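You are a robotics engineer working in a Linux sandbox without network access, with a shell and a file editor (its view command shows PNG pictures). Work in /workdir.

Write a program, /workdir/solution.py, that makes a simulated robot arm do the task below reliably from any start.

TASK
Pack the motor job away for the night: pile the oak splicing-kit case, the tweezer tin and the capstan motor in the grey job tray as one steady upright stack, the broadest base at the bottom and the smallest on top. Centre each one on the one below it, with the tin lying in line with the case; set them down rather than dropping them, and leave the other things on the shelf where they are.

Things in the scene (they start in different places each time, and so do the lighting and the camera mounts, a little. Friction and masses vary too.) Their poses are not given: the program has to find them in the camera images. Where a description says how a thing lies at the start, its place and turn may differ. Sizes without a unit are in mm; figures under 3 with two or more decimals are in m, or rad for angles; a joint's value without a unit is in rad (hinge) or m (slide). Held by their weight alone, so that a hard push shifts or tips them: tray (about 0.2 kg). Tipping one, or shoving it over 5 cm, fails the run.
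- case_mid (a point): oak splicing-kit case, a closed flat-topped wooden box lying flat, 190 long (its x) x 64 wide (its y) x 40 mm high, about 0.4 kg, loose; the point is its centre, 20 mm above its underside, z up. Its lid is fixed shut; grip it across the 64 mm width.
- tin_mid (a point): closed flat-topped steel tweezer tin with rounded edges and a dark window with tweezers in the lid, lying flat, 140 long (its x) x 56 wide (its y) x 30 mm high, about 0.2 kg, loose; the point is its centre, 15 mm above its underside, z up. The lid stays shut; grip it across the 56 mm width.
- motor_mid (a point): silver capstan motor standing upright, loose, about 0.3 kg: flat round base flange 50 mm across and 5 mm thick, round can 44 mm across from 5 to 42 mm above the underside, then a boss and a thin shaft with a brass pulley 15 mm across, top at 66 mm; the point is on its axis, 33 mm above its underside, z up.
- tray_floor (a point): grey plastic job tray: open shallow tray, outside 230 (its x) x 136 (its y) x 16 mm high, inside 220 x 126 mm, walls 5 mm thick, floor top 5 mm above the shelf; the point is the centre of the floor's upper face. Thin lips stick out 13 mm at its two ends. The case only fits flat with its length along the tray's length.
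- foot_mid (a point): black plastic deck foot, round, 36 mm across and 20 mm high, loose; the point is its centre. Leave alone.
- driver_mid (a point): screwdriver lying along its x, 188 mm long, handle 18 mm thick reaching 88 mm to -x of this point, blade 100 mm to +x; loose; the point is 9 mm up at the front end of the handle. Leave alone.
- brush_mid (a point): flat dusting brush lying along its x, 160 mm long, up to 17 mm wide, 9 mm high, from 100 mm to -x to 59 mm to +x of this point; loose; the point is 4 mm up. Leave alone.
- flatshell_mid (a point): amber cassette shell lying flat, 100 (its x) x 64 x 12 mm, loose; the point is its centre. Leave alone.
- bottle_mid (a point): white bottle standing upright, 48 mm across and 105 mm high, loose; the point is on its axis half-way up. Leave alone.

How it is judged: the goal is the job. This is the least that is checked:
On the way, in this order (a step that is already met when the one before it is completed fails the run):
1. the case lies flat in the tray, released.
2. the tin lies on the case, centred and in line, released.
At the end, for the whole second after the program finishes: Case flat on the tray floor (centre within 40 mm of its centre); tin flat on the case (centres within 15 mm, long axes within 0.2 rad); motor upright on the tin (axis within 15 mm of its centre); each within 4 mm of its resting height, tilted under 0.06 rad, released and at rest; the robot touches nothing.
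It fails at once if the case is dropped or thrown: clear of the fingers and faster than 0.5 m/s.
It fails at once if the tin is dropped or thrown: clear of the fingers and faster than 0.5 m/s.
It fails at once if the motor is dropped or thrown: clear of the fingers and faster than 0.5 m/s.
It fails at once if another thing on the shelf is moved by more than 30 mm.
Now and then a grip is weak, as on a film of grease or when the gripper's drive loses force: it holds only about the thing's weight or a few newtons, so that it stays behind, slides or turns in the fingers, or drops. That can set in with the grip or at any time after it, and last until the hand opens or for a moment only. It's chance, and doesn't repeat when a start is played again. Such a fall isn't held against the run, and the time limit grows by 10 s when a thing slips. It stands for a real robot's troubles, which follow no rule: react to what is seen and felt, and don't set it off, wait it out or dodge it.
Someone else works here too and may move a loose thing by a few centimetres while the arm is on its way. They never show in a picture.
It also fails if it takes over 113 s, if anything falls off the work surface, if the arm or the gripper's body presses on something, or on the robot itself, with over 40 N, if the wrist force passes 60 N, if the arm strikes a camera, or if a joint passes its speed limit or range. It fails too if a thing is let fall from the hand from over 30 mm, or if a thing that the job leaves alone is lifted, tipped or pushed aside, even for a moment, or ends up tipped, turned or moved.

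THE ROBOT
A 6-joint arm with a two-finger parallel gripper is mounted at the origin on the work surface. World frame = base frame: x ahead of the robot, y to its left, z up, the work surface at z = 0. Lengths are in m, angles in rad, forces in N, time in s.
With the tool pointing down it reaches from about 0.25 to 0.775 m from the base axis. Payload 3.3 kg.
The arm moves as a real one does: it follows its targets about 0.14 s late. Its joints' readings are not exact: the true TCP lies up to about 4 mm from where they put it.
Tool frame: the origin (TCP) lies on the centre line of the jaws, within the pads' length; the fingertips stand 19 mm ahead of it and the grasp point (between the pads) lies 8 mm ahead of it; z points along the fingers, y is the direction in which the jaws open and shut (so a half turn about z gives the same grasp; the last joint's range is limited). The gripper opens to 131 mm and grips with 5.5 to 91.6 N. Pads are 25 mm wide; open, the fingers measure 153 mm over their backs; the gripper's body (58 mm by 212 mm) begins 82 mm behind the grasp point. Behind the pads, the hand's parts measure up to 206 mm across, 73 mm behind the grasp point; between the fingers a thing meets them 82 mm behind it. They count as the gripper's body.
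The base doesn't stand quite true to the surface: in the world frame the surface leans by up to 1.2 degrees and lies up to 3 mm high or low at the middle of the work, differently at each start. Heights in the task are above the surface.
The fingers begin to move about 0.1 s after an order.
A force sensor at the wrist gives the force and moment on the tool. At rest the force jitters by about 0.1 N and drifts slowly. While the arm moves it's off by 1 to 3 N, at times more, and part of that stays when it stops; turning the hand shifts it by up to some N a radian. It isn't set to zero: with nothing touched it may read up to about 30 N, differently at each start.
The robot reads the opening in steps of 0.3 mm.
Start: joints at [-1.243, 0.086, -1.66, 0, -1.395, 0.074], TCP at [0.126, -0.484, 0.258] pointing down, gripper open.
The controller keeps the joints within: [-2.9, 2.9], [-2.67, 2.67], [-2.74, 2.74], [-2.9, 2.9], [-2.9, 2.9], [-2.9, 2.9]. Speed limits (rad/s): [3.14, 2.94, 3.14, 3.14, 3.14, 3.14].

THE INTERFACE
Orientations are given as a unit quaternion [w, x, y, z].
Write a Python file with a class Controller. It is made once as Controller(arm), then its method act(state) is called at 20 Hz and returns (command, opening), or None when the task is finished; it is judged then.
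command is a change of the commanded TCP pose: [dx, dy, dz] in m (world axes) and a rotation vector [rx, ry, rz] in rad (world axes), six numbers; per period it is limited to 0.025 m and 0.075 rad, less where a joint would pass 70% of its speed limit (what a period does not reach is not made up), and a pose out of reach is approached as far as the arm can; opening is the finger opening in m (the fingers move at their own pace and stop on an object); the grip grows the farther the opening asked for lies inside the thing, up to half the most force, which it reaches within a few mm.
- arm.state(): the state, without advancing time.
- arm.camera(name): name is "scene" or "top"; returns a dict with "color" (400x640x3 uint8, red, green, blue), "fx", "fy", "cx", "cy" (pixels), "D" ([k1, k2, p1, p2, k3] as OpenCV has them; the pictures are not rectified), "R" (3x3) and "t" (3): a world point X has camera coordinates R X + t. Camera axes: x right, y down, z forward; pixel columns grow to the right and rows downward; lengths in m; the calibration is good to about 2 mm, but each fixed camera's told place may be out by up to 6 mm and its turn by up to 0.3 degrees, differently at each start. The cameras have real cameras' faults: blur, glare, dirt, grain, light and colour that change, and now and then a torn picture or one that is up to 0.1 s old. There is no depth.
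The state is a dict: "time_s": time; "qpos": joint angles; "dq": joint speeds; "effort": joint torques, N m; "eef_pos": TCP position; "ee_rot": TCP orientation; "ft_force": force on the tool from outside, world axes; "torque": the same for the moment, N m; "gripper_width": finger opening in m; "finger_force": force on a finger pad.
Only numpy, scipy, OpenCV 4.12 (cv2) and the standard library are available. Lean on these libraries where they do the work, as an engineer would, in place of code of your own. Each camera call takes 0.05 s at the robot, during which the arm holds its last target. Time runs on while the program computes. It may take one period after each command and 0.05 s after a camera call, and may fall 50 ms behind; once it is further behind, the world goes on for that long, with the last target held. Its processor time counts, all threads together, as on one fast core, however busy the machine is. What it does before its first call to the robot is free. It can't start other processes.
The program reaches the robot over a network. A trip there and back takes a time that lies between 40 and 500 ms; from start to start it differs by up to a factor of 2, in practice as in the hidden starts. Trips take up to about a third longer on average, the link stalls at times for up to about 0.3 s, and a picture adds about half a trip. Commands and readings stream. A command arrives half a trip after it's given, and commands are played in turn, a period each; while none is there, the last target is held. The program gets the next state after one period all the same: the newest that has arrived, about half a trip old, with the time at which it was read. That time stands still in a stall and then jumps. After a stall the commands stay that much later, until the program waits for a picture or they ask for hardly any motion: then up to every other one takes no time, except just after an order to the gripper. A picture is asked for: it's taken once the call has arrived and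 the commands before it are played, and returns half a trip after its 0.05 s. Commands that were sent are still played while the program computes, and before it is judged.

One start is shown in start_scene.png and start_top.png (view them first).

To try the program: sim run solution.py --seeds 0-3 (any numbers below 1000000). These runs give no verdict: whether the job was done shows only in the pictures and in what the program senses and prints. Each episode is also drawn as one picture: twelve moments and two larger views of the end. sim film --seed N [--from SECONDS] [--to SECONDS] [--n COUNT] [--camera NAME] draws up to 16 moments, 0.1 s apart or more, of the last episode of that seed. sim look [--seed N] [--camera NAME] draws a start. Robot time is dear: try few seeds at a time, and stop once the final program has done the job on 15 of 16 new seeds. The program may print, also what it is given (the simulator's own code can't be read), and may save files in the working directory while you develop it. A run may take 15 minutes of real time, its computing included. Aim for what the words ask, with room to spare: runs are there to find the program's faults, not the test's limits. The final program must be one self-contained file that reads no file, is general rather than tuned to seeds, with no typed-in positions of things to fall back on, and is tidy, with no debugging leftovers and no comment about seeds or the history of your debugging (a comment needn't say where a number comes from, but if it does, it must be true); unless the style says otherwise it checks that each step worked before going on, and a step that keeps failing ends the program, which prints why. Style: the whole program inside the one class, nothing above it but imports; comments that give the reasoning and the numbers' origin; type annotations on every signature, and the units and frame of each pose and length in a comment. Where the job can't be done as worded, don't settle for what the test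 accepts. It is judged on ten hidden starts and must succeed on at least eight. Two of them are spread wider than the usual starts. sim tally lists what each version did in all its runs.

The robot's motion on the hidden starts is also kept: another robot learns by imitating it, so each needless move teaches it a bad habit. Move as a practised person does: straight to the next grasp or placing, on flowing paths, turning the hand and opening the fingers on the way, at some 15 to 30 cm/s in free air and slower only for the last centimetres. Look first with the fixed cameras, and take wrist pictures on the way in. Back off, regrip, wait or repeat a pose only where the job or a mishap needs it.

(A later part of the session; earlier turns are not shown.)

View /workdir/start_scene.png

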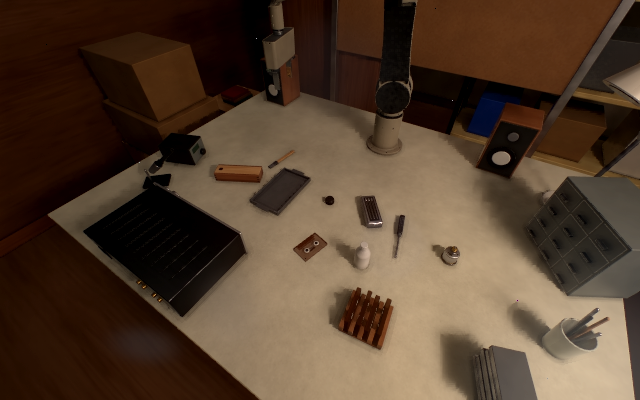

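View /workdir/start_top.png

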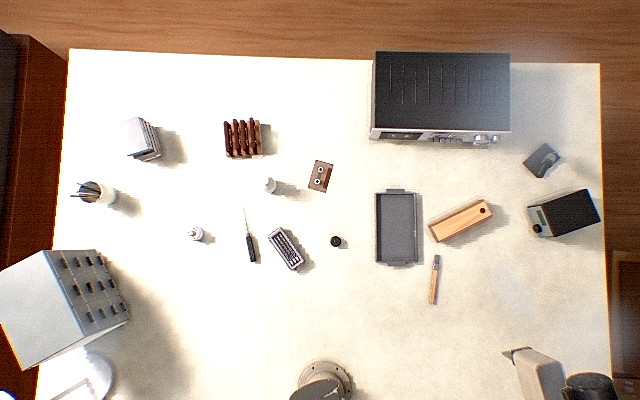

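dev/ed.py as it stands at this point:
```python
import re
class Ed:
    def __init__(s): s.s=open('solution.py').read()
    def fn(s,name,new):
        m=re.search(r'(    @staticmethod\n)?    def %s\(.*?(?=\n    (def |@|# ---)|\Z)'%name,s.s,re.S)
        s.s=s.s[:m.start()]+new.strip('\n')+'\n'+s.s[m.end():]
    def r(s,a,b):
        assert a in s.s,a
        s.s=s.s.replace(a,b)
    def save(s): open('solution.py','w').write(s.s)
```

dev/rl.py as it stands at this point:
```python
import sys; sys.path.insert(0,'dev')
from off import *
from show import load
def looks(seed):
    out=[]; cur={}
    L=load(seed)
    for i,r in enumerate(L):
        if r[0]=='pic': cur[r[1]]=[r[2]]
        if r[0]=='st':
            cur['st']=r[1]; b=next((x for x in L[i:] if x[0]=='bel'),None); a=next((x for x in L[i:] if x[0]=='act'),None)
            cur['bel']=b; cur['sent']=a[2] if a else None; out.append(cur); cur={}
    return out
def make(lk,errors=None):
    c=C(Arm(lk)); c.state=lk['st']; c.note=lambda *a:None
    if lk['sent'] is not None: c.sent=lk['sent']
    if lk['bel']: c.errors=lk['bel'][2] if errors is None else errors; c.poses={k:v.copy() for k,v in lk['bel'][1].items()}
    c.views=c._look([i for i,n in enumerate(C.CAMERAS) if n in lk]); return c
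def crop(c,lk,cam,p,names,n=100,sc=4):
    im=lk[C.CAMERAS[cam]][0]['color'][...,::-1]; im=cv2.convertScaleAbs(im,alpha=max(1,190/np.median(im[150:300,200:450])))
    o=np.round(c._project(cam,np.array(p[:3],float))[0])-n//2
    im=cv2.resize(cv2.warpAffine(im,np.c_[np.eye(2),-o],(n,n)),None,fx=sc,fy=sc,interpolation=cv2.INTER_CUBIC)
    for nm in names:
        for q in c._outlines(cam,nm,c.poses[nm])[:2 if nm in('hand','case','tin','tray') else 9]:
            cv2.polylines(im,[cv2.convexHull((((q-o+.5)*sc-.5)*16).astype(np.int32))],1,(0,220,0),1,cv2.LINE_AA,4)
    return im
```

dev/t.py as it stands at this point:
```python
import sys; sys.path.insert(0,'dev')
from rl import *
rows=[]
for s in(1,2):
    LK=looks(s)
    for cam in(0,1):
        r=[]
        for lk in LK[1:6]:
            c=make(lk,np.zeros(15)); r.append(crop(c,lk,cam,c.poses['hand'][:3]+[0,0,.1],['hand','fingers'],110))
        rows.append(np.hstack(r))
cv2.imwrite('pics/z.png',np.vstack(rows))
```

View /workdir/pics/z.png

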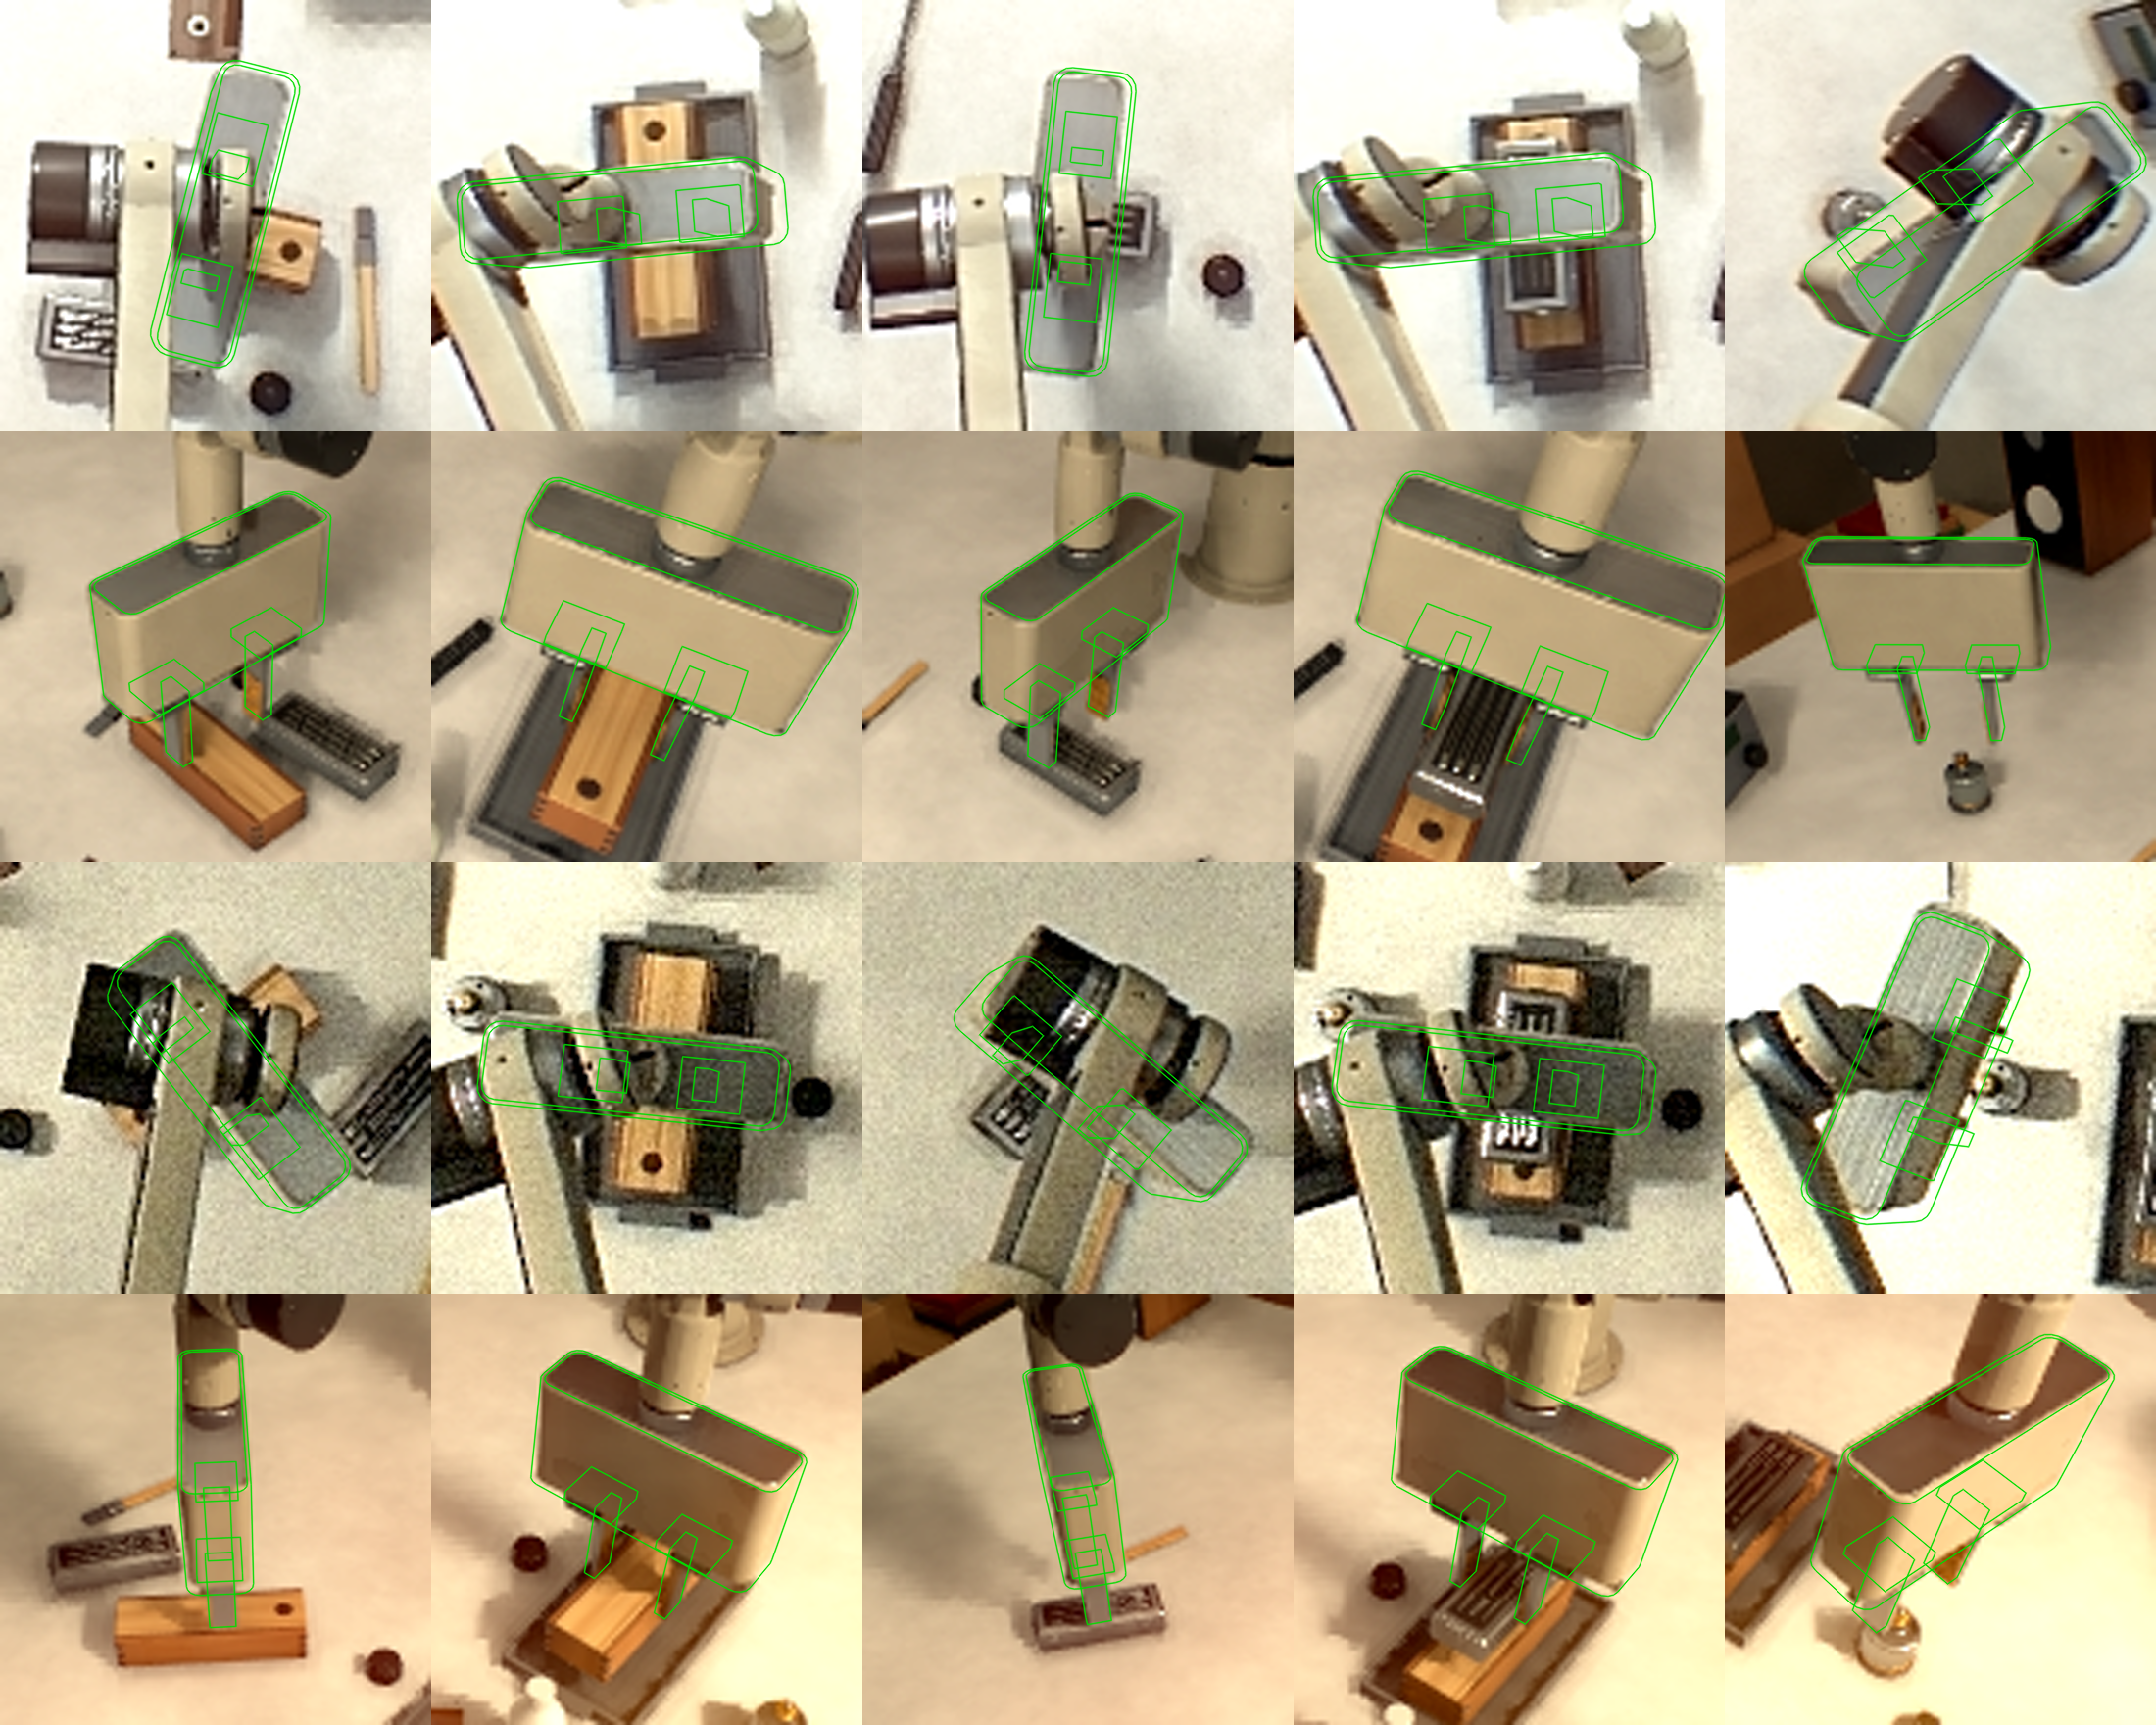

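```bash
cd /workdir; export OPENBLAS_NUM_THREADS=1; python3 - <<'E'
import sys; sys.path.insert(0,'dev')
from ed import Ed
e=Ed()
e.r('cv2.rectangle(picture, (0, 0), 4 * size, self.SHELF_SHADE, -1)','cv2.rectangle(picture, (0, 0), 4 * size, self.BG.get(name, self.SHELF_SHADE), -1)')
e.r('''        for part, outline in zip(self.parts[name], outlines):
''','''        for other, shapes in self.ctx:
            for part, outline in zip(self.parts[other], shapes):
                fine = np.round((outline * 4 + 1.5) * 16).astype(np.int32)
                cv2.fillConvexPoly(picture, cv2.convexHull(fine), (part[9], part[10]), shift=4)
                cv2.fillConvexPoly(picture, fine[len(fine) // 2:], (part[7 + camera], part[10]), shift=4)
        for part, outline in zip(self.parts[name], outlines):
''')
e.r('''        scores, shares = [], []
''','''        scores, shares = [], []
        self.ctx = [(o, [q / shrink - corner for q in self._outlines(view.camera, o, self.poses[o])]) for o in self.CTX]
''')
e.r("self.BLUR[shrink], 6.0)","self.BLUR[shrink], 6.0) * (region if self.CTX else 1)")
e.r('self.SIGNED if name == "bottle" else 1','self.SIGNED.get(name, 1)')
e.r('SIGNED = 0.4','SIGNED = {"bottle": 0.4}\n    BG = {}\n    CTX = ()')
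e.save()
E
cat > dev/t.py <<'E'
import sys; sys.path.insert(0,'dev')
from rl import *
from multiprocessing import Pool
CS=[]
for s in range(4):
    for lk in looks(s)[1:]:
        c=make(lk); c.seed=s; c.vis=[c._visible(v,['arm']) for v in c.views]; c.lk=lk
        c.sh=[np.zeros(2),np.zeros(2)]; CS.append(c)
def ev(parts,bg,signed,cams=(0,1)):
    out=[]; co=[C._prism(p) for p in parts]
    for c in CS:
        c.parts['hand']=parts; c.corners['hand']=co; c.BG={'hand':tuple(bg)}; c.SIGNED={'hand':signed}; p=c.poses['hand']
        for v in c.views:
            s,sh=c._match(v,c.vis[v.camera],'hand',p,[p[3]],(3,3),1); k=c._peak(s[0]); out.append([k[0],*k[1],sh.mean()])
    return np.array(out).reshape(-1,2,4)
def run(a):
    parts,bg,signed=a; parts=[list(p) for p in parts]+[list(bg)]
    G=[([0],[7],15),([0],[8],15),([0],[9],15),([0],[10],8),([1],[7],15),([1],[8],15),([1],[10],8),([1],[2],1),([1],[3],2),([1],[4],2),([0],[4],2),([0],[2],1),([0],[3],2),([2],[2,3],2),([2],[9],15),([2],[10],8),([2],[5],4),([-1],[0],15),([-1],[1],8),('top',0,1)]
    f=lambda q:(lambda r:(r[...,0]*r[...,3]).mean()/r[...,3].mean())(ev(q[:-1],q[-1],signed))
    best=b0=f(parts)
    for it in range(5):
        for rows,cols,st in G:
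            for sg in(1,-1):
                q=[list(p) for p in parts]
                if rows=='top':
                    q[0][6]+=sg; q[1][5]+=sg; q[1][6]+=sg; q[2][5]+=sg
                    if q[0][5]>150: q[0][5]+=sg
                else:
                  for r in rows:
                    rd=r==2
                    for j in cols: q[r][j]=max(0,q[r][j]+sg*st)
                    if rd: q[r][4]=q[r][2]/2
                e=f(q)
                if e>best+.001: best,parts=e,q; break
    r=ev(parts[:-1],parts[-1],signed)
    return '%.3f %.3f %s\n%s'%(b0,best,parts,np.round(r.reshape(-1,8),2))
H=[(0, 0, 58, 212, 12, 93, 200, 190, 170, 160, 25),(0, 0, 52, 206, 10, 200, 200, 150, 100, 100, 0),(0, 0, 52, 52, 26, 208, 310, 160, 160, 160, 25)]
H2=[(0, 0, 58, 212, 12, 199, 200, 190, 170, 170, 25)]+H[1:]
for r in Pool(4).map(run,[(H,(200,10),1),(H,(200,10),.5),(H2,(170,25),1)]): print(r)
E
time python3 dev/t.py
```

```text
0.401 0.508 [[0, 0, 57, 210, 16, 93, 198, 190, 200, 160, 17], [0, 0, 51, 208, 10, 198, 198, 165, 130, 100, 8], [0, 0, 42, 42, 21.0, 218, 310, 160, 160, 175, 25], [170, 18]]
[[ 0.54 -0.08 -0.09  0.61  0.46 -0.04 -3.    0.88]
 [ 0.35 -0.76  0.55  0.31  0.45 -0.56 -2.52  0.91]
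 [ 0.07  2.89  2.    0.16  0.48  0.05 -2.23  0.84]
 [ 0.28  0.3   1.25  0.31  0.48 -0.61 -2.17  0.92]
 [ 0.27  3.    0.6   0.09  0.58 -0.73 -1.42  0.92]
 [ 0.32  1.43 -1.36  0.3   0.56 -0.99 -1.59  0.92]
 [ 0.36  1.22 -1.71  0.3   0.57 -0.71 -1.22  0.93]
 [ 0.26  1.13 -0.1   0.11  0.53  0.29 -1.25  0.78]
 [ 0.45 -1.09 -1.01  0.44  0.62  0.61 -0.72  0.94]
 [ 0.35  1.55 -0.71  0.3   0.58  0.18 -1.36  0.85]
 [ 0.41  0.19 -0.72  0.46  0.62  0.43 -0.82  0.94]
 [ 0.25 -1.29 -1.73  0.12  0.47  0.13 -0.64  0.92]
 [ 0.37  1.36 -0.57  0.46  0.64  0.38 -0.92  0.94]
 [ 0.36 -0.43 -0.84  0.48  0.65  0.57 -0.81  0.94]
 [ 0.27 -1.01  1.75  0.1   0.49  0.08 -2.33  0.84]
 [ 0.33 -0.93 -1.27  0.33  0.59  0.47 -1.07  0.93]
 [ 0.08 -1.47 -2.96  0.02  0.54 -0.32 -1.27  0.79]
 [ 0.38 -1.   -1.33  0.33  0.6   0.38 -0.95  0.93]
 [ 0.48 -1.11 -1.54  0.54  0.49  1.13 -1.17  0.88]
 [ 0.39 -1.95 -0.89  0.34  0.6   0.09 -1.07  0.93]
 [ 0.36  0.   -0.38  0.34  0.56 -0.04 -1.07  0.93]
 [ 0.28  2.19 -2.28  0.16  0.61 -0.67 -2.17  0.88]
 [ 0.24 -0.1  -1.87  0.34  0.57  0.   -1.41  0.93]
 [ 0.18 -1.24 -1.41  0.15  0.54 -0.91 -2.14  0.76]
 [ 0.12 -3.   -2.64  0.11  0.58 -0.88 -2.04  0.79]]
0.437 0.545 [[0, 0, 54, 210, 14, 93, 198, 190, 185, 160, 17], [0, 0, 51, 208, 10, 198, 198, 165, 145, 100, 8], [0, 0, 46, 46, 23.0, 218, 310, 160, 160, 160, 17], [170, 10]]
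[[ 0.59  0.07 -0.57  0.72  0.56 -0.2  -3.    0.87]
 [ 0.3   0.5   0.27  0.31  0.49 -0.85 -2.47  0.86]
 [ 0.23  3.    1.84  0.29  0.48 -0.07 -2.16  0.79]
 [ 0.3   1.3   1.08  0.31  0.51 -0.99 -2.13  0.88]
 [ 0.39  2.66 -0.26  0.1   0.6  -0.6  -1.37  0.87]
 [ 0.46  1.58 -1.53  0.32  0.61 -1.2  -1.52  0.89]
 [ 0.47  1.29 -1.56  0.32  0.6  -1.02 -1.15  0.9 ]
 [ 0.41  1.31 -0.23  0.1   0.61 -0.04 -1.41  0.75]
 [ 0.47 -0.92 -0.89  0.51  0.67  0.83 -0.82  0.92]
 [ 0.49  1.18  0.66  0.26  0.6   0.09 -1.51  0.83]
 [ 0.39  0.15 -0.71  0.52  0.67  0.56 -0.95  0.92]
 [ 0.32 -0.1   0.16  0.18  0.53 -0.04 -0.88  0.87]
 [ 0.41  1.53 -0.33  0.53  0.68  0.57 -1.04  0.92]
 [ 0.41 -0.69 -0.37  0.54  0.67  0.74 -0.9   0.92]
 [ 0.29 -0.82  1.83  0.07  0.6  -0.   -2.38  0.81]
 [ 0.37 -1.28 -1.26  0.31  0.62  0.27 -1.08  0.91]
 [ 0.21 -1.32 -1.45  0.04  0.62 -0.31 -1.41  0.77]
 [ 0.41 -1.31 -1.32  0.33  0.61  0.29 -0.9   0.91]
 [ 0.54 -0.85 -1.29  0.6   0.59  0.54 -1.14  0.88]
 [ 0.45 -1.99 -0.9   0.35  0.62 -0.07 -1.04  0.91]
 [ 0.42 -1.18 -0.53  0.36  0.56 -0.2  -1.05  0.91]
 [ 0.37  2.36 -1.45  0.19  0.62 -0.86 -2.13  0.84]
 [ 0.3   1.76  0.04  0.35  0.56 -0.11 -1.36  0.91]
 [ 0.24  1.76 -1.18  0.24  0.56 -1.05 -2.09  0.74]
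 [ 0.17  3.   -0.93  0.18  0.6  -1.04 -1.96  0.77]]
0.463 0.610 [[0, 0, 55, 208, 18, 199, 200, 175, 200, 230, 17], [0, 0, 52, 208, 12, 200, 200, 165, 145, 100, 16], [0, 0, 42, 42, 21.0, 220, 310, 160, 160, 175, 25], [170, 17]]
[[ 0.35 -0.1   0.12  0.32  0.49 -0.17 -2.4   0.83]
 [ 0.21  2.32 -0.05  0.15  0.52 -0.14 -2.03  0.86]
 [ 0.26  2.39  0.43  0.1   0.64  0.25 -1.77  0.78]
 [ 0.23  1.4  -3.    0.15  0.55 -0.46 -1.75  0.88]
 [ 0.28 -0.8  -3.    0.05  0.74 -0.26 -0.88  0.87]
 [ 0.37  1.18 -0.38  0.14  0.66 -0.44 -1.02  0.88]
 [ 0.41  0.91 -0.93  0.14  0.66 -0.38 -0.59  0.89]
 [ 0.46  0.43  0.5   0.07  0.74  0.67 -0.81  0.73]
 [ 0.17 -3.   -1.02  0.26  0.77  0.49 -0.06  0.91]
 [ 0.57  0.73 -0.36  0.19  0.74  0.39 -0.91  0.8 ]
 [ 0.14 -0.44 -1.05  0.27  0.77  0.4  -0.15  0.9 ]
 [ 0.45 -0.17 -2.07  0.04  0.58 -0.82 -0.14  0.88]
 [ 0.2  -3.    0.19  0.27  0.76  0.35 -0.16  0.91]
 [ 0.23 -2.13 -0.91  0.29  0.76  0.39 -0.01  0.91]
 [ 0.28 -2.11  1.77  0.06  0.53  0.49 -1.64  0.77]
 [ 0.28 -0.29 -0.97  0.2   0.71  0.33 -0.66  0.89]
 [ 0.03  1.51 -2.81  0.01  0.62 -0.13 -0.74  0.72]
 [ 0.31 -0.28 -0.84  0.2   0.69  0.7  -0.19  0.9 ]
 [ 0.37 -1.13 -1.12  0.32  0.63  1.01 -0.82  0.83]
 [ 0.35  0.33 -0.11  0.2   0.67  0.58 -0.26  0.9 ]
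 [ 0.38  1.08  0.1   0.21  0.67  0.37 -0.2   0.9 ]
 [ 0.46  1.42  1.57  0.08  0.75 -0.31 -1.71  0.82]
 [ 0.26 -0.06  2.73  0.21  0.71  0.17 -0.93  0.9 ]
 [ 0.39  1.95 -0.82  0.05  0.66 -0.53 -1.67  0.69]
 [ 0.31  1.85  1.83  0.03  0.66 -0.27 -1.37  0.73]]

real	0m50.955s
user	1m31.584s
sys	0m5.201s
```

```bash
cd /workdir; export OPENBLAS_NUM_THREADS=1; python3 - <<'E'
s=open('dev/t.py').read()
s=s[:s.index('def run(a)')].replace('make(lk)','make(lk,np.zeros(15))').replace('(3,3),1','(4,4),1')+'''
A=ev([[0, 0, 55, 208, 18, 199, 200, 175, 200, 230, 17], [0, 0, 52, 208, 12, 200, 200, 165, 145, 100, 16], [0, 0, 42, 42, 21.0, 220, 310, 160, 160, 175, 25]],[170, 17],1)
B=ev([[0, 0, 54, 210, 14, 93, 198, 190, 185, 160, 17], [0, 0, 51, 208, 10, 198, 198, 165, 145, 100, 8], [0, 0, 46, 46, 23.0, 218, 310, 160, 160, 160, 17]],[170,10],.5)
for c,a,b in zip(CS,A,B): print(c.seed,c.poses['hand'],a[1],b[1],b[0],(c._measured()-c.sent)[:3]*0,np.abs(c.state['dq']).max().round(3))
'''
open('dev/t2.py','w').write(s)
E
python3 dev/t2.py
```

```text
0 [ 0.565  0.241  0.065 -1.122] [ 0.436  0.566 -4.     0.829] [ 0.521  0.301 -4.     0.874] [ 0.566 -0.379 -2.862  0.731] [ 0. -0.  0.] 0.007
0 [ 0.6    0.02   0.047 -0.091] [ 0.461  1.    -4.     0.848] [ 0.394 -1.    -4.     0.858] [ 0.323  0.05  -1.754  0.327] [ 0. -0.  0.] 0.006
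0 [ 0.417 -0.482  0.045 -0.032] [ 0.641  0.072 -3.828  0.756] [ 0.442  0.    -4.     0.776] [ 0.221  3.051 -0.145  0.272] [0. 0. 0.] 0.005
0 [ 0.599  0.015  0.081 -0.092] [ 0.484  1.    -4.     0.865] [ 0.377 -1.    -4.     0.872] [ 0.317  1.29  -0.954  0.325] [-0. -0.  0.] 0.004
0 [ 0.4   -0.208  0.083  0.434] [ 0.724  0.014 -3.487  0.864] [ 0.58  -0.423 -4.     0.867] [ 0.38   3.023 -2.084  0.093] [ 0. -0.  0.] 0.005
0 [0.605 0.013 0.114 0.433] [ 0.39   2.    -4.     0.864] [ 0.391  0.    -4.     0.871] [ 0.446  1.928 -3.54   0.337] [-0. -0.  0.] 0.007
0 [0.605 0.014 0.167 0.434] [ 0.423  2.    -4.     0.891] [ 0.377  0.    -4.     0.896] [ 0.457  2.    -4.     0.339] [-0.  0.  0.] 0.005
1 [ 0.512 -0.069  0.06  -1.842] [ 0.735 -0.553  0.212  0.743] [ 0.604 -1.277 -0.354  0.765] [ 0.394 -0.361  0.983  0.096] [-0. -0.  0.] 0.003
1 [0.537 0.313 0.043 0.074] [ 0.766 -0.692  0.968  0.905] [ 0.662 -0.392  0.162  0.918] [ 0.486 -2.989  0.245  0.513] [ 0. -0.  0.] 0.002
1 [0.426 0.001 0.05  1.443] [ 0.738 -0.853  0.284  0.821] [ 0.605 -1.031 -0.291  0.84 ] [ 0.516 -0.878 -0.515  0.248] [ 0. -0.  0.] 0.002
1 [0.545 0.315 0.077 0.072] [ 0.751 -0.9    0.99   0.907] [ 0.663 -0.62   0.103  0.921] [ 0.438 -2.245 -0.048  0.516] [ 0. -0.  0.] 0.005
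1 [ 0.433 -0.436  0.085  0.596] [ 0.589 -1.764  0.696  0.88 ] [ 0.528 -0.907 -0.052  0.875] [ 0.325 -2.343  1.101  0.181] [0. 0. 0.] 0.004
1 [0.547 0.318 0.11  0.051] [ 0.756 -0.849  0.908  0.906] [ 0.67  -0.583  0.007  0.921] [ 0.424 -1.257  0.173  0.53 ] [ 0. -0.  0.] 0.004
1 [0.547 0.319 0.166 0.052] [ 0.746 -0.8    1.062  0.909] [ 0.658 -0.499  0.134  0.924] [ 0.436 -3.372  0.092  0.537] [-0. -0.  0.] 0.001
2 [ 0.497 -0.122  0.058 -0.902] [ 0.526  0.352 -1.588  0.767] [ 0.598  0.094 -2.355  0.805] [0.309 1.533 0.773 0.116] [-0. -0.  0.] 0.004
2 [ 0.47   0.158  0.048 -0.088] [ 0.682  0.596 -0.942  0.895] [ 0.594  0.155 -1.524  0.909] [ 0.363  0.905 -1.667  0.366] [-0. -0.  0.] 0.004
2 [ 0.484 -0.284  0.044 -0.704] [ 0.611  0.322 -1.283  0.678] [ 0.63   0.134 -2.112  0.757] [0.273 3.057 0.094 0.045] [ 0. -0.  0.] 0.004
2 [ 0.476  0.16   0.082 -0.093] [ 0.65   0.631 -1.036  0.897] [ 0.581  0.286 -1.603  0.911] [ 0.383 -1.803 -1.921  0.381] [-0. -0.  0.] 0.004
2 [0.528 0.324 0.091 1.217] [ 0.634  1.438 -1.913  0.817] [ 0.578  1.023 -2.173  0.865] [ 0.506 -0.571 -3.672  0.602] [ 0. -0.  0.] 0.002
2 [ 0.477  0.162  0.113 -0.098] [ 0.617  1.088 -1.09   0.896] [ 0.578  0.55  -1.717  0.911] [ 0.412 -0.988 -2.614  0.393] [ 0. -0.  0.] 0.003
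2 [ 0.476  0.161  0.168 -0.098] [ 0.609  0.601 -1.153  0.899] [ 0.534  0.397 -1.729  0.916] [ 0.43  -0.173 -2.121  0.408] [-0.  0.  0.] 0.004
3 [ 0.572 -0.197  0.06   0.134] [ 0.744  0.076 -1.779  0.805] [ 0.607 -0.675 -2.181  0.827] [ 0.343  4.    -2.     0.199] [-0. -0.  0.] 0.002
3 [0.41  0.138 0.042 0.005] [ 0.668  0.259 -1.336  0.898] [ 0.557 -0.323 -1.869  0.912] [0.308 0.843 1.603 0.371] [ 0. -0.  0.] 0.001
3 [ 0.545 -0.434  0.045 -0.232] [ 0.663 -0.167 -2.181  0.659] [ 0.561 -0.907 -2.783  0.718] [0.198 4.    1.    0.215] [-0. -0.  0.] 0.003
3 [ 0.519 -0.322  0.049 -0.185] [ 0.626 -0.057 -2.09   0.68 ] [ 0.577 -0.897 -2.524  0.751] [0.133 4.    4.    0.181] [ 0. -0.  0.] 0.001
```

```bash
cd /workdir; export OPENBLAS_NUM_THREADS=1; cat > dev/t.py <<'E'
import sys; sys.path.insert(0,'dev')
from rl import *
B=[[0, 0, 55, 210, 14, 93, 198, 190, 185, 160, 17], [0, 0, 51, 208, 10, 198, 198, 165, 145, 100, 8], [0, 0, 46, 46, 23.0, 218, 310, 160, 160, 160, 17]]
R=[]
for k in range(20):
    d=pickle.load(open('data/s%02d.pkl'%k,'rb')); c=C(Arm(d)); c.state=d['st']; c.sent=c._measured(); vs=c._look((0,1))
    c.parts['hand']=B; c.corners['hand']=[C._prism(p) for p in B]; c.BG={'hand':(170,10)}; c.SIGNED={'hand':.5}; p=c.poses['hand']; r=[]
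    for v in vs:
        s,sh=c._match(v,c._visible(v,['arm']),'hand',p,[p[3]],(7,7),1); q=c._peak(s[0]); r+=[q[0],*q[1]]
    R.append(r)
R=np.array(R); print(R.T,np.median(R,0),R.mean(0),R.std(0))
BGs={'case':(115,0),'tin':(130,45),'motor':(90,10)}
for s in(0,1,2):
  LK=looks(s)
  for i,name,held in((2,'case',1),(3,'case',0),(4,'tin',1),(5,'tin',0),(6,'motor',1),(7,'motor',0),(6,'tin',0),(7,'tin',0),(4,'case',0)):
    c=make(LK[i]); h=c.poses['hand']; hn={2:'case',4:'tin',6:'motor'}.get(i)
    if hn: c.poses[hn]=h-[0,0,{'case':.015,'tin':.011,'motor':.015}[hn],0]
    if i==7: c.poses['motor']=np.r_[h[:2],.075,0]
    p=c.poses[name]; out=[]
    for mode in('none','bg','ctx'):
        c.BG={name:BGs[name]} if mode=='bg' else {}; c.CTX=('tray','case','tin')[:c.STACK.index(name)+1] if mode=='ctx' else ()
        for v in c.views:
            g=c._sight(v,name,p,4); e,q=c._scan([v],name,[p],(.05,.05),[p[3]],1,2)[0]; e2=c._scan([v],name,[p],(.05,.05),[p[3]],1,2)[1][0]
            if v.camera==1 or not held and i<6: out.append('%s%d %.2f(%.1f %.1f) e%.2f/%.2f%s'%(mode,v.camera,g.score,*(1e3*(g.point[:2]-p[:2])),e,e2,'!' if np.linalg.norm(q[:2]-p[:2])>.012 else ''))
    print(s,i,name,held,'sh%.2f'%g.share,' | '.join(out))
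E
python3 dev/t.py
```

```text
[[ 0.476  0.381  0.323  0.377  0.394  0.461  0.433  0.35   0.332  0.377  0.421  0.343  0.453  0.395  0.462  0.469  0.413  0.443  0.392  0.432]
 [-1.741  2.997  2.033  4.998  3.819  1.291  0.876  3.878  3.898  2.006  3.923  0.849 -0.486  1.916  1.227  1.832  5.083  0.658  0.599 -0.118]
 [ 1.953 -0.866 -0.27   1.136  1.327  2.192  3.244  1.442  1.466  1.083  3.116 -1.935  0.652 -0.215  1.592  0.839  3.345 -0.168  3.809 -2.418]
 [ 0.315  0.34   0.348  0.368  0.304  0.4    0.367  0.305  0.288  0.343  0.399  0.347  0.358  0.339  0.388  0.395  0.391  0.387  0.27   0.335]
 [-0.554  1.127  0.903  0.119  1.446 -0.872  0.022 -0.986 -0.235  1.164 -0.644  0.953  0.32   0.931  0.374  1.27   1.011  1.31  -0.868  0.415]
 [-0.613 -0.444 -4.164 -2.13  -3.474 -3.673 -3.608 -2.11  -1.967 -1.66  -3.042 -1.449 -1.119 -2.487 -1.088 -1.025 -0.081 -0.415 -2.029 -3.113]] [ 0.404  1.874  1.232  0.348  0.394 -1.998] [ 0.406  1.977  1.066  0.349  0.36  -1.984] [0.046 1.813 1.65  0.038 0.798 1.19 ]
0 2 case 1 sh0.47 none1 0.42(-2.0 -2.6) e0.28/0.27 | bg1 0.51(-2.4 -2.2) e0.34/0.16 | ctx1 0.55(-2.4 -1.6) e0.36/0.19
0 3 case 0 sh1.00 none0 0.35(-0.9 2.1) e0.33/0.24 | none1 0.45(0.1 -1.3) e0.44/0.28 | bg0 0.63(-0.9 1.9) e0.61/0.35 | bg1 0.64(-0.3 0.5) e0.64/0.38 | ctx0 0.61(-1.0 1.8) e0.59/0.34 | ctx1 0.69(-1.6 0.6) e0.68/0.40
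0 4 tin 1 sh0.49 none1 0.43(2.3 -2.6) e0.28/0.18 | bg1 0.49(2.1 -2.6) e0.32/0.19 | ctx1 0.53(2.6 -2.7) e0.34/0.21
0 5 tin 0 sh1.00 none0 0.48(-0.0 0.1) e0.48/0.38 | none1 0.36(-1.0 -0.4) e0.35/0.24 | bg0 0.61(-0.1 0.1) e0.61/0.29 | bg1 0.43(-1.0 -0.4) e0.43/0.24 | ctx0 0.65(-0.1 0.2) e0.66/0.28 | ctx1 0.50(-1.2 -0.4) e0.49/0.27
0 6 motor 1 sh0.55 none1 0.27(1.3 -3.5) e0.25/0.18! | bg1 0.26(-2.7 -7.1) e0.17/0.16 | ctx1 0.39(1.2 -5.0) e0.27/0.14
0 7 motor 0 sh1.00 none1 0.30(4.4 -2.9) e0.29/0.16 | bg1 0.11(-1.6 -5.6) e0.13/0.10! | ctx1 0.32(0.2 -2.5) e0.29/0.20
0 6 tin 0 sh0.79 none1 0.36(-0.3 0.8) e0.32/0.25 | bg1 0.46(-0.6 0.5) e0.41/0.26 | ctx1 0.52(-0.6 0.6) e0.46/0.30
0 7 tin 0 sh0.76 none1 0.35(-0.5 0.8) e0.31/0.24 | bg1 0.46(-0.9 0.1) e0.41/0.26 | ctx1 0.55(-0.9 0.1) e0.47/0.29
0 4 case 0 sh0.60 none0 0.12(9.0 -0.8) e0.17/0.13! | none1 0.43(0.8 -0.1) e0.34/0.24 | bg0 0.37(-1.0 0.6) e0.13/0.07 | bg1 0.60(-0.5 -0.2) e0.46/0.28 | ctx0 0.37(-1.3 -0.0) e0.12/0.07 | ctx1 0.62(-0.9 0.1) e0.49/0.28
1 2 case 1 sh0.58 none1 0.48(6.7 1.8) e0.34/0.20! | bg1 0.68(6.3 2.4) e0.49/0.21 | ctx1 0.69(6.2 2.4) e0.50/0.21
1 3 case 0 sh1.00 none0 0.56(-0.3 0.6) e0.55/0.44 | none1 0.53(0.2 -0.7) e0.53/0.29 | bg0 0.67(-0.5 0.2) e0.67/0.41 | bg1 0.71(-0.9 -0.6) e0.70/0.36 | ctx0 0.67(-0.1 0.3) e0.67/0.41 | ctx1 0.71(-2.3 -0.6) e0.69/0.37
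1 4 tin 1 sh0.65 none1 0.40(0.6 -9.1) e0.28/0.23 | bg1 0.43(-0.4 1.2) e0.31/0.17 | ctx1 0.55(0.0 1.0) e0.42/0.13
1 5 tin 0 sh1.00 none0 0.53(-0.2 0.2) e0.53/0.33 | none1 0.41(0.5 9.7) e0.42/0.34! | bg0 0.65(-0.1 0.2) e0.65/0.32 | bg1 0.43(-0.4 -0.7) e0.41/0.27 | ctx0 0.69(-0.0 0.2) e0.68/0.31 | ctx1 0.60(-0.9 -0.9) e0.56/0.28
1 6 motor 1 sh0.75 none1 0.18(10.1 2.2) e0.28/0.22! | bg1 0.31(8.7 2.2) e0.26/0.06 | ctx1 0.43(6.5 1.6) e0.30/0.14
1 7 motor 0 sh1.00 none1 0.17(-24.0 4.2) e0.26/0.25! | bg1 0.41(4.9 1.2) e0.37/0.08 | ctx1 0.43(2.3 1.4) e0.37/0.10
1 6 tin 0 sh0.62 none1 0.35(0.9 -10.1) e0.32/0.29! | bg1 0.35(-0.4 -0.6) e0.28/0.26! | ctx1 0.49(-0.0 -0.2) e0.37/0.23
1 7 tin 0 sh0.60 none1 0.33(1.4 -9.8) e0.34/0.29! | bg1 0.31(0.0 -0.2) e0.30/0.26! | ctx1 0.51(-0.5 -0.7) e0.37/0.24
1 4 case 0 sh0.44 none0 0.43(1.0 0.4) e0.27/0.25! | none1 0.55(0.7 0.4) e0.36/0.26 | bg0 0.54(-0.5 0.8) e0.33/0.12 | bg1 0.63(-0.5 -1.6) e0.41/0.17 | ctx0 0.55(-0.0 0.7) e0.34/0.12 | ctx1 0.60(-0.7 -2.0) e0.39/0.15
2 2 case 1 sh0.54 none1 0.33(4.0 0.7) e0.35/0.28! | bg1 0.51(3.3 3.1) e0.35/0.22 | ctx1 0.53(3.3 3.3) e0.37/0.21
2 3 case 0 sh1.00 none0 0.34(0.7 1.5) e0.36/0.29! | none1 0.43(-0.1 -1.0) e0.43/0.27 | bg0 0.61(0.2 1.9) e0.59/0.34 | bg1 0.62(-0.0 -0.3) e0.62/0.33 | ctx0 0.59(-0.1 1.9) e0.58/0.33 | ctx1 0.66(-1.5 -0.0) e0.65/0.35
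2 4 tin 1 sh0.51 none1 0.37(0.6 2.0) e0.24/0.19 | bg1 0.46(0.5 2.6) e0.30/0.16 | ctx1 0.56(1.9 2.5) e0.36/0.19
2 5 tin 0 sh1.00 none0 0.42(-0.1 0.1) e0.42/0.27 | none1 0.42(0.1 0.1) e0.45/0.29! | bg0 0.56(-0.1 0.5) e0.55/0.25 | bg1 0.49(-0.1 -0.3) e0.49/0.24 | ctx0 0.57(-0.2 0.8) e0.57/0.24 | ctx1 0.60(-0.7 -0.0) e0.59/0.23
2 6 motor 1 sh0.51 none1 0.31(10.4 3.0) e0.22/0.18! | bg1 0.46(7.7 3.2) e0.36/0.16 | ctx1 0.62(6.2 2.9) e0.42/0.14
2 7 motor 0 sh1.00 none1 0.22(0.0 -12.6) e0.31/0.16! | bg1 0.37(5.1 2.6) e0.36/0.05 | ctx1 0.52(0.5 0.8) e0.51/0.12
2 6 tin 0 sh0.72 none1 0.45(-1.7 -0.8) e0.36/0.31 | bg1 0.55(-1.9 -1.1) e0.44/0.25 | ctx1 0.62(-1.7 -0.6) e0.50/0.22
2 7 tin 0 sh0.70 none1 0.49(-2.8 -19.3) e0.41/0.31! | bg1 0.56(-1.5 -0.9) e0.46/0.24 | ctx1 0.63(-1.6 -0.4) e0.52/0.21
2 4 case 0 sh0.59 none0 0.20(-2.4 -3.5) e0.15/0.11! | none1 0.37(-0.0 -11.4) e0.34/0.24! | bg0 0.49(-0.1 1.9) e0.27/0.05 | bg1 0.51(-0.4 -0.9) e0.39/0.20 | ctx0 0.48(-0.1 1.6) e0.26/0.05 | ctx1 0.51(-0.3 -0.7) e0.39/0.17
```

```bash
cd /workdir; export OPENBLAS_NUM_THREADS=1; cat > dev/t.py <<'E'
import sys; sys.path.insert(0,'dev')
from rl import *
from multiprocessing import Pool
def hand(a):
  lo,hi=a
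  B=[[0, 0, 55, 210, 14, lo, hi, 190, 185, 160, 17], [0, 0, 51, 208, 10, hi, hi, 165, 145, 100, 8], [0, 0, 46, 46, 23.0, hi+20, 310, 160, 160, 160, 17]]
  out=[]
  for src in([pickle.load(open('data/s%02d.pkl'%k,'rb')) for k in range(20)],[lk for s in range(4) for lk in looks(s)[1:]]):
    R=[]
    for d in src:
        c=C(Arm(d)); c.state=d['st']; c.sent=c._measured(); vs=c._look((0,1))
        c.parts['hand']=B; c.corners['hand']=[C._prism(p) for p in B]; c.BG={'hand':(170,10)}; c.SIGNED={'hand':.5}; p=c.poses['hand']; r=[]
        for v in vs:
            s,sh=c._match(v,c._visible(v,['arm']),'hand',p,[p[3]],(7,7),1); q=c._peak(s[0]); r+=[q[0],*q[1]]
        R.append(r)
    out.append(np.mean(R,0))
  return a,out
P=pickle.load(open('data/poses.pkl','rb'))
def bot(a):
    k,i=a
    c=survey(k,i); t=P[k][0]['bottle']; c.poses.pop('bottle'); x0,x1,y0,y1=c.AREA
    tiles=[np.array([x,y,0,0]) for x in np.linspace(x0,x1,5)[1::2] for y in np.linspace(y0,y1,9)[1::2]]
    o=[]
    for e,p in c._scan(c.views,'bottle',tiles,((x1-x0)/4,(y1-y0)/8),[0],1,2)[:4]:
        g=[c._sight(v,'bottle',p,2) for v in c.views]
        o.append('%s%.2f(%.2f %.2f)@%.2f,%.2f'%('*' if np.linalg.norm(p[:2]-t[:2])<.012 else ' ',e,g[0].score,g[1].score,*p[:2]))
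    return k,' '.join(o)
with Pool(4) as p:
    for r in p.map(hand,[(93,198),(101,206),(97,206),(104,206),(101,204)]): print(r)
    for r in p.map(bot,[(k,1) for k in range(20)]): print(*r)
E
python3 dev/t.py
```

```text
((93, 198), [array([ 0.406,  1.977,  1.066,  0.349,  0.36 , -1.984]), array([ 0.385,  0.963, -0.86 ,  0.583, -0.361, -2.249])])
((101, 206), [array([0.405, 0.454, 0.221, 0.348, 0.519, 0.289]), array([ 0.38 ,  0.84 , -0.677,  0.577, -0.501, -0.08 ])])
((97, 206), [array([0.407, 1.057, 0.378, 0.332, 0.471, 0.241]), array([ 0.378,  0.818, -0.709,  0.558, -0.515, -0.122])])
((104, 206), [array([ 0.406, -0.012,  0.074,  0.352,  0.562,  0.372]), array([ 0.383,  0.839, -0.678,  0.584, -0.529, -0.011])])
((101, 204), [array([ 0.405,  0.597,  0.406,  0.351,  0.509, -0.205]), array([ 0.384,  0.876, -0.703,  0.586, -0.477, -0.58 ])])
0 *0.32(0.44 0.39)@0.72,0.23  0.28(0.30 0.22)@0.64,0.21  0.26(0.05 0.23)@0.45,0.06  0.25(0.20 0.36)@0.75,-0.18
1  0.34(0.40 0.22)@0.52,0.29 *0.28(0.39 0.36)@0.66,0.17  0.26(0.16 0.29)@0.64,0.38  0.24(0.45 0.32)@0.45,0.03
2 *0.32(0.35 0.36)@0.70,0.17  0.28(0.13 0.35)@0.37,0.35  0.27(0.31 0.20)@0.80,0.52  0.22(0.19 0.34)@0.84,0.33
3 *0.30(0.36 0.38)@0.64,0.19  0.27(0.30 0.15)@0.35,0.37  0.23(0.04 0.13)@0.61,-0.43  0.23(0.14 0.23)@0.47,0.27
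4 *0.32(0.39 0.38)@0.63,0.17  0.32(0.09 0.40)@0.46,0.20  0.27(0.28 0.20)@0.39,0.30  0.26(0.33 0.24)@0.79,0.53
5 *0.29(0.34 0.34)@0.65,0.16  0.24(0.32 0.46)@0.49,-0.11  0.24(0.28 0.28)@0.81,0.27  0.24(0.34 0.19)@0.45,-0.14
6 *0.29(0.42 0.35)@0.63,0.23  0.27(0.11 0.34)@0.45,0.20  0.24(0.01 0.18)@0.45,-0.09  0.24(0.16 0.18)@0.54,-0.27
7  0.33(0.14 0.33)@0.44,0.27 *0.29(0.33 0.35)@0.78,0.11  0.27(0.24 0.20)@0.51,0.35  0.27(0.10 0.33)@0.44,0.26
8  0.32(0.38 0.20)@0.51,0.29 *0.30(0.35 0.33)@0.68,0.17  0.25(0.33 0.20)@0.51,0.27  0.23(0.15 0.13)@0.39,-0.40
9 *0.33(0.39 0.39)@0.64,0.17  0.28(0.17 0.29)@0.45,0.31  0.27(0.23 0.21)@0.60,0.37  0.24(-0.02 0.23)@0.54,0.37
10 *0.29(0.30 0.37)@0.69,0.16  0.22(0.30 0.11)@0.41,0.02  0.22(0.01 0.18)@0.45,0.23  0.22(0.23 0.21)@0.75,0.51
11 *0.29(0.27 0.38)@0.68,0.17  0.23(0.22 0.16)@0.40,0.10  0.23(0.28 0.16)@0.48,-0.23  0.21(0.19 0.32)@0.62,0.37
12  0.27(0.31 0.49)@0.45,0.15 *0.27(0.39 0.37)@0.63,0.24  0.23(0.26 0.23)@0.57,0.20  0.20(0.34 0.27)@0.41,0.13
13 *0.40(0.45 0.39)@0.71,0.17  0.26(0.31 0.26)@0.69,0.11  0.23(0.15 0.34)@0.83,-0.15  0.23(0.32 0.27)@0.54,0.36
14 *0.29(0.35 0.32)@0.71,0.20  0.25(0.11 0.28)@0.51,0.35  0.23(0.17 0.31)@0.49,0.22  0.23(0.17 0.32)@0.83,-0.15
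15 *0.38(0.41 0.47)@0.68,0.18  0.23(0.29 0.18)@0.64,0.14  0.22(0.05 0.25)@0.45,0.25  0.21(0.13 0.22)@0.60,-0.13
16 *0.32(0.39 0.39)@0.70,0.21  0.29(0.40 0.25)@0.65,0.17  0.27(0.12 0.19)@0.42,0.35  0.22(0.41 0.50)@0.55,0.13
17 *0.25(0.26 0.32)@0.68,0.21  0.25(0.31 0.24)@0.64,0.14  0.25(0.05 0.28)@0.39,0.37  0.23(0.20 0.16)@0.51,0.36
18 *0.35(0.37 0.39)@0.67,0.18  0.35(0.27 0.32)@0.45,0.28  0.32(0.27 0.32)@0.45,0.27  0.30(0.33 0.19)@0.53,0.05
19 *0.34(0.48 0.39)@0.66,0.23  0.23(0.38 0.10)@0.46,-0.02  0.23(0.12 0.19)@0.86,0.29  0.22(0.13 0.16)@0.55,-0.41
```

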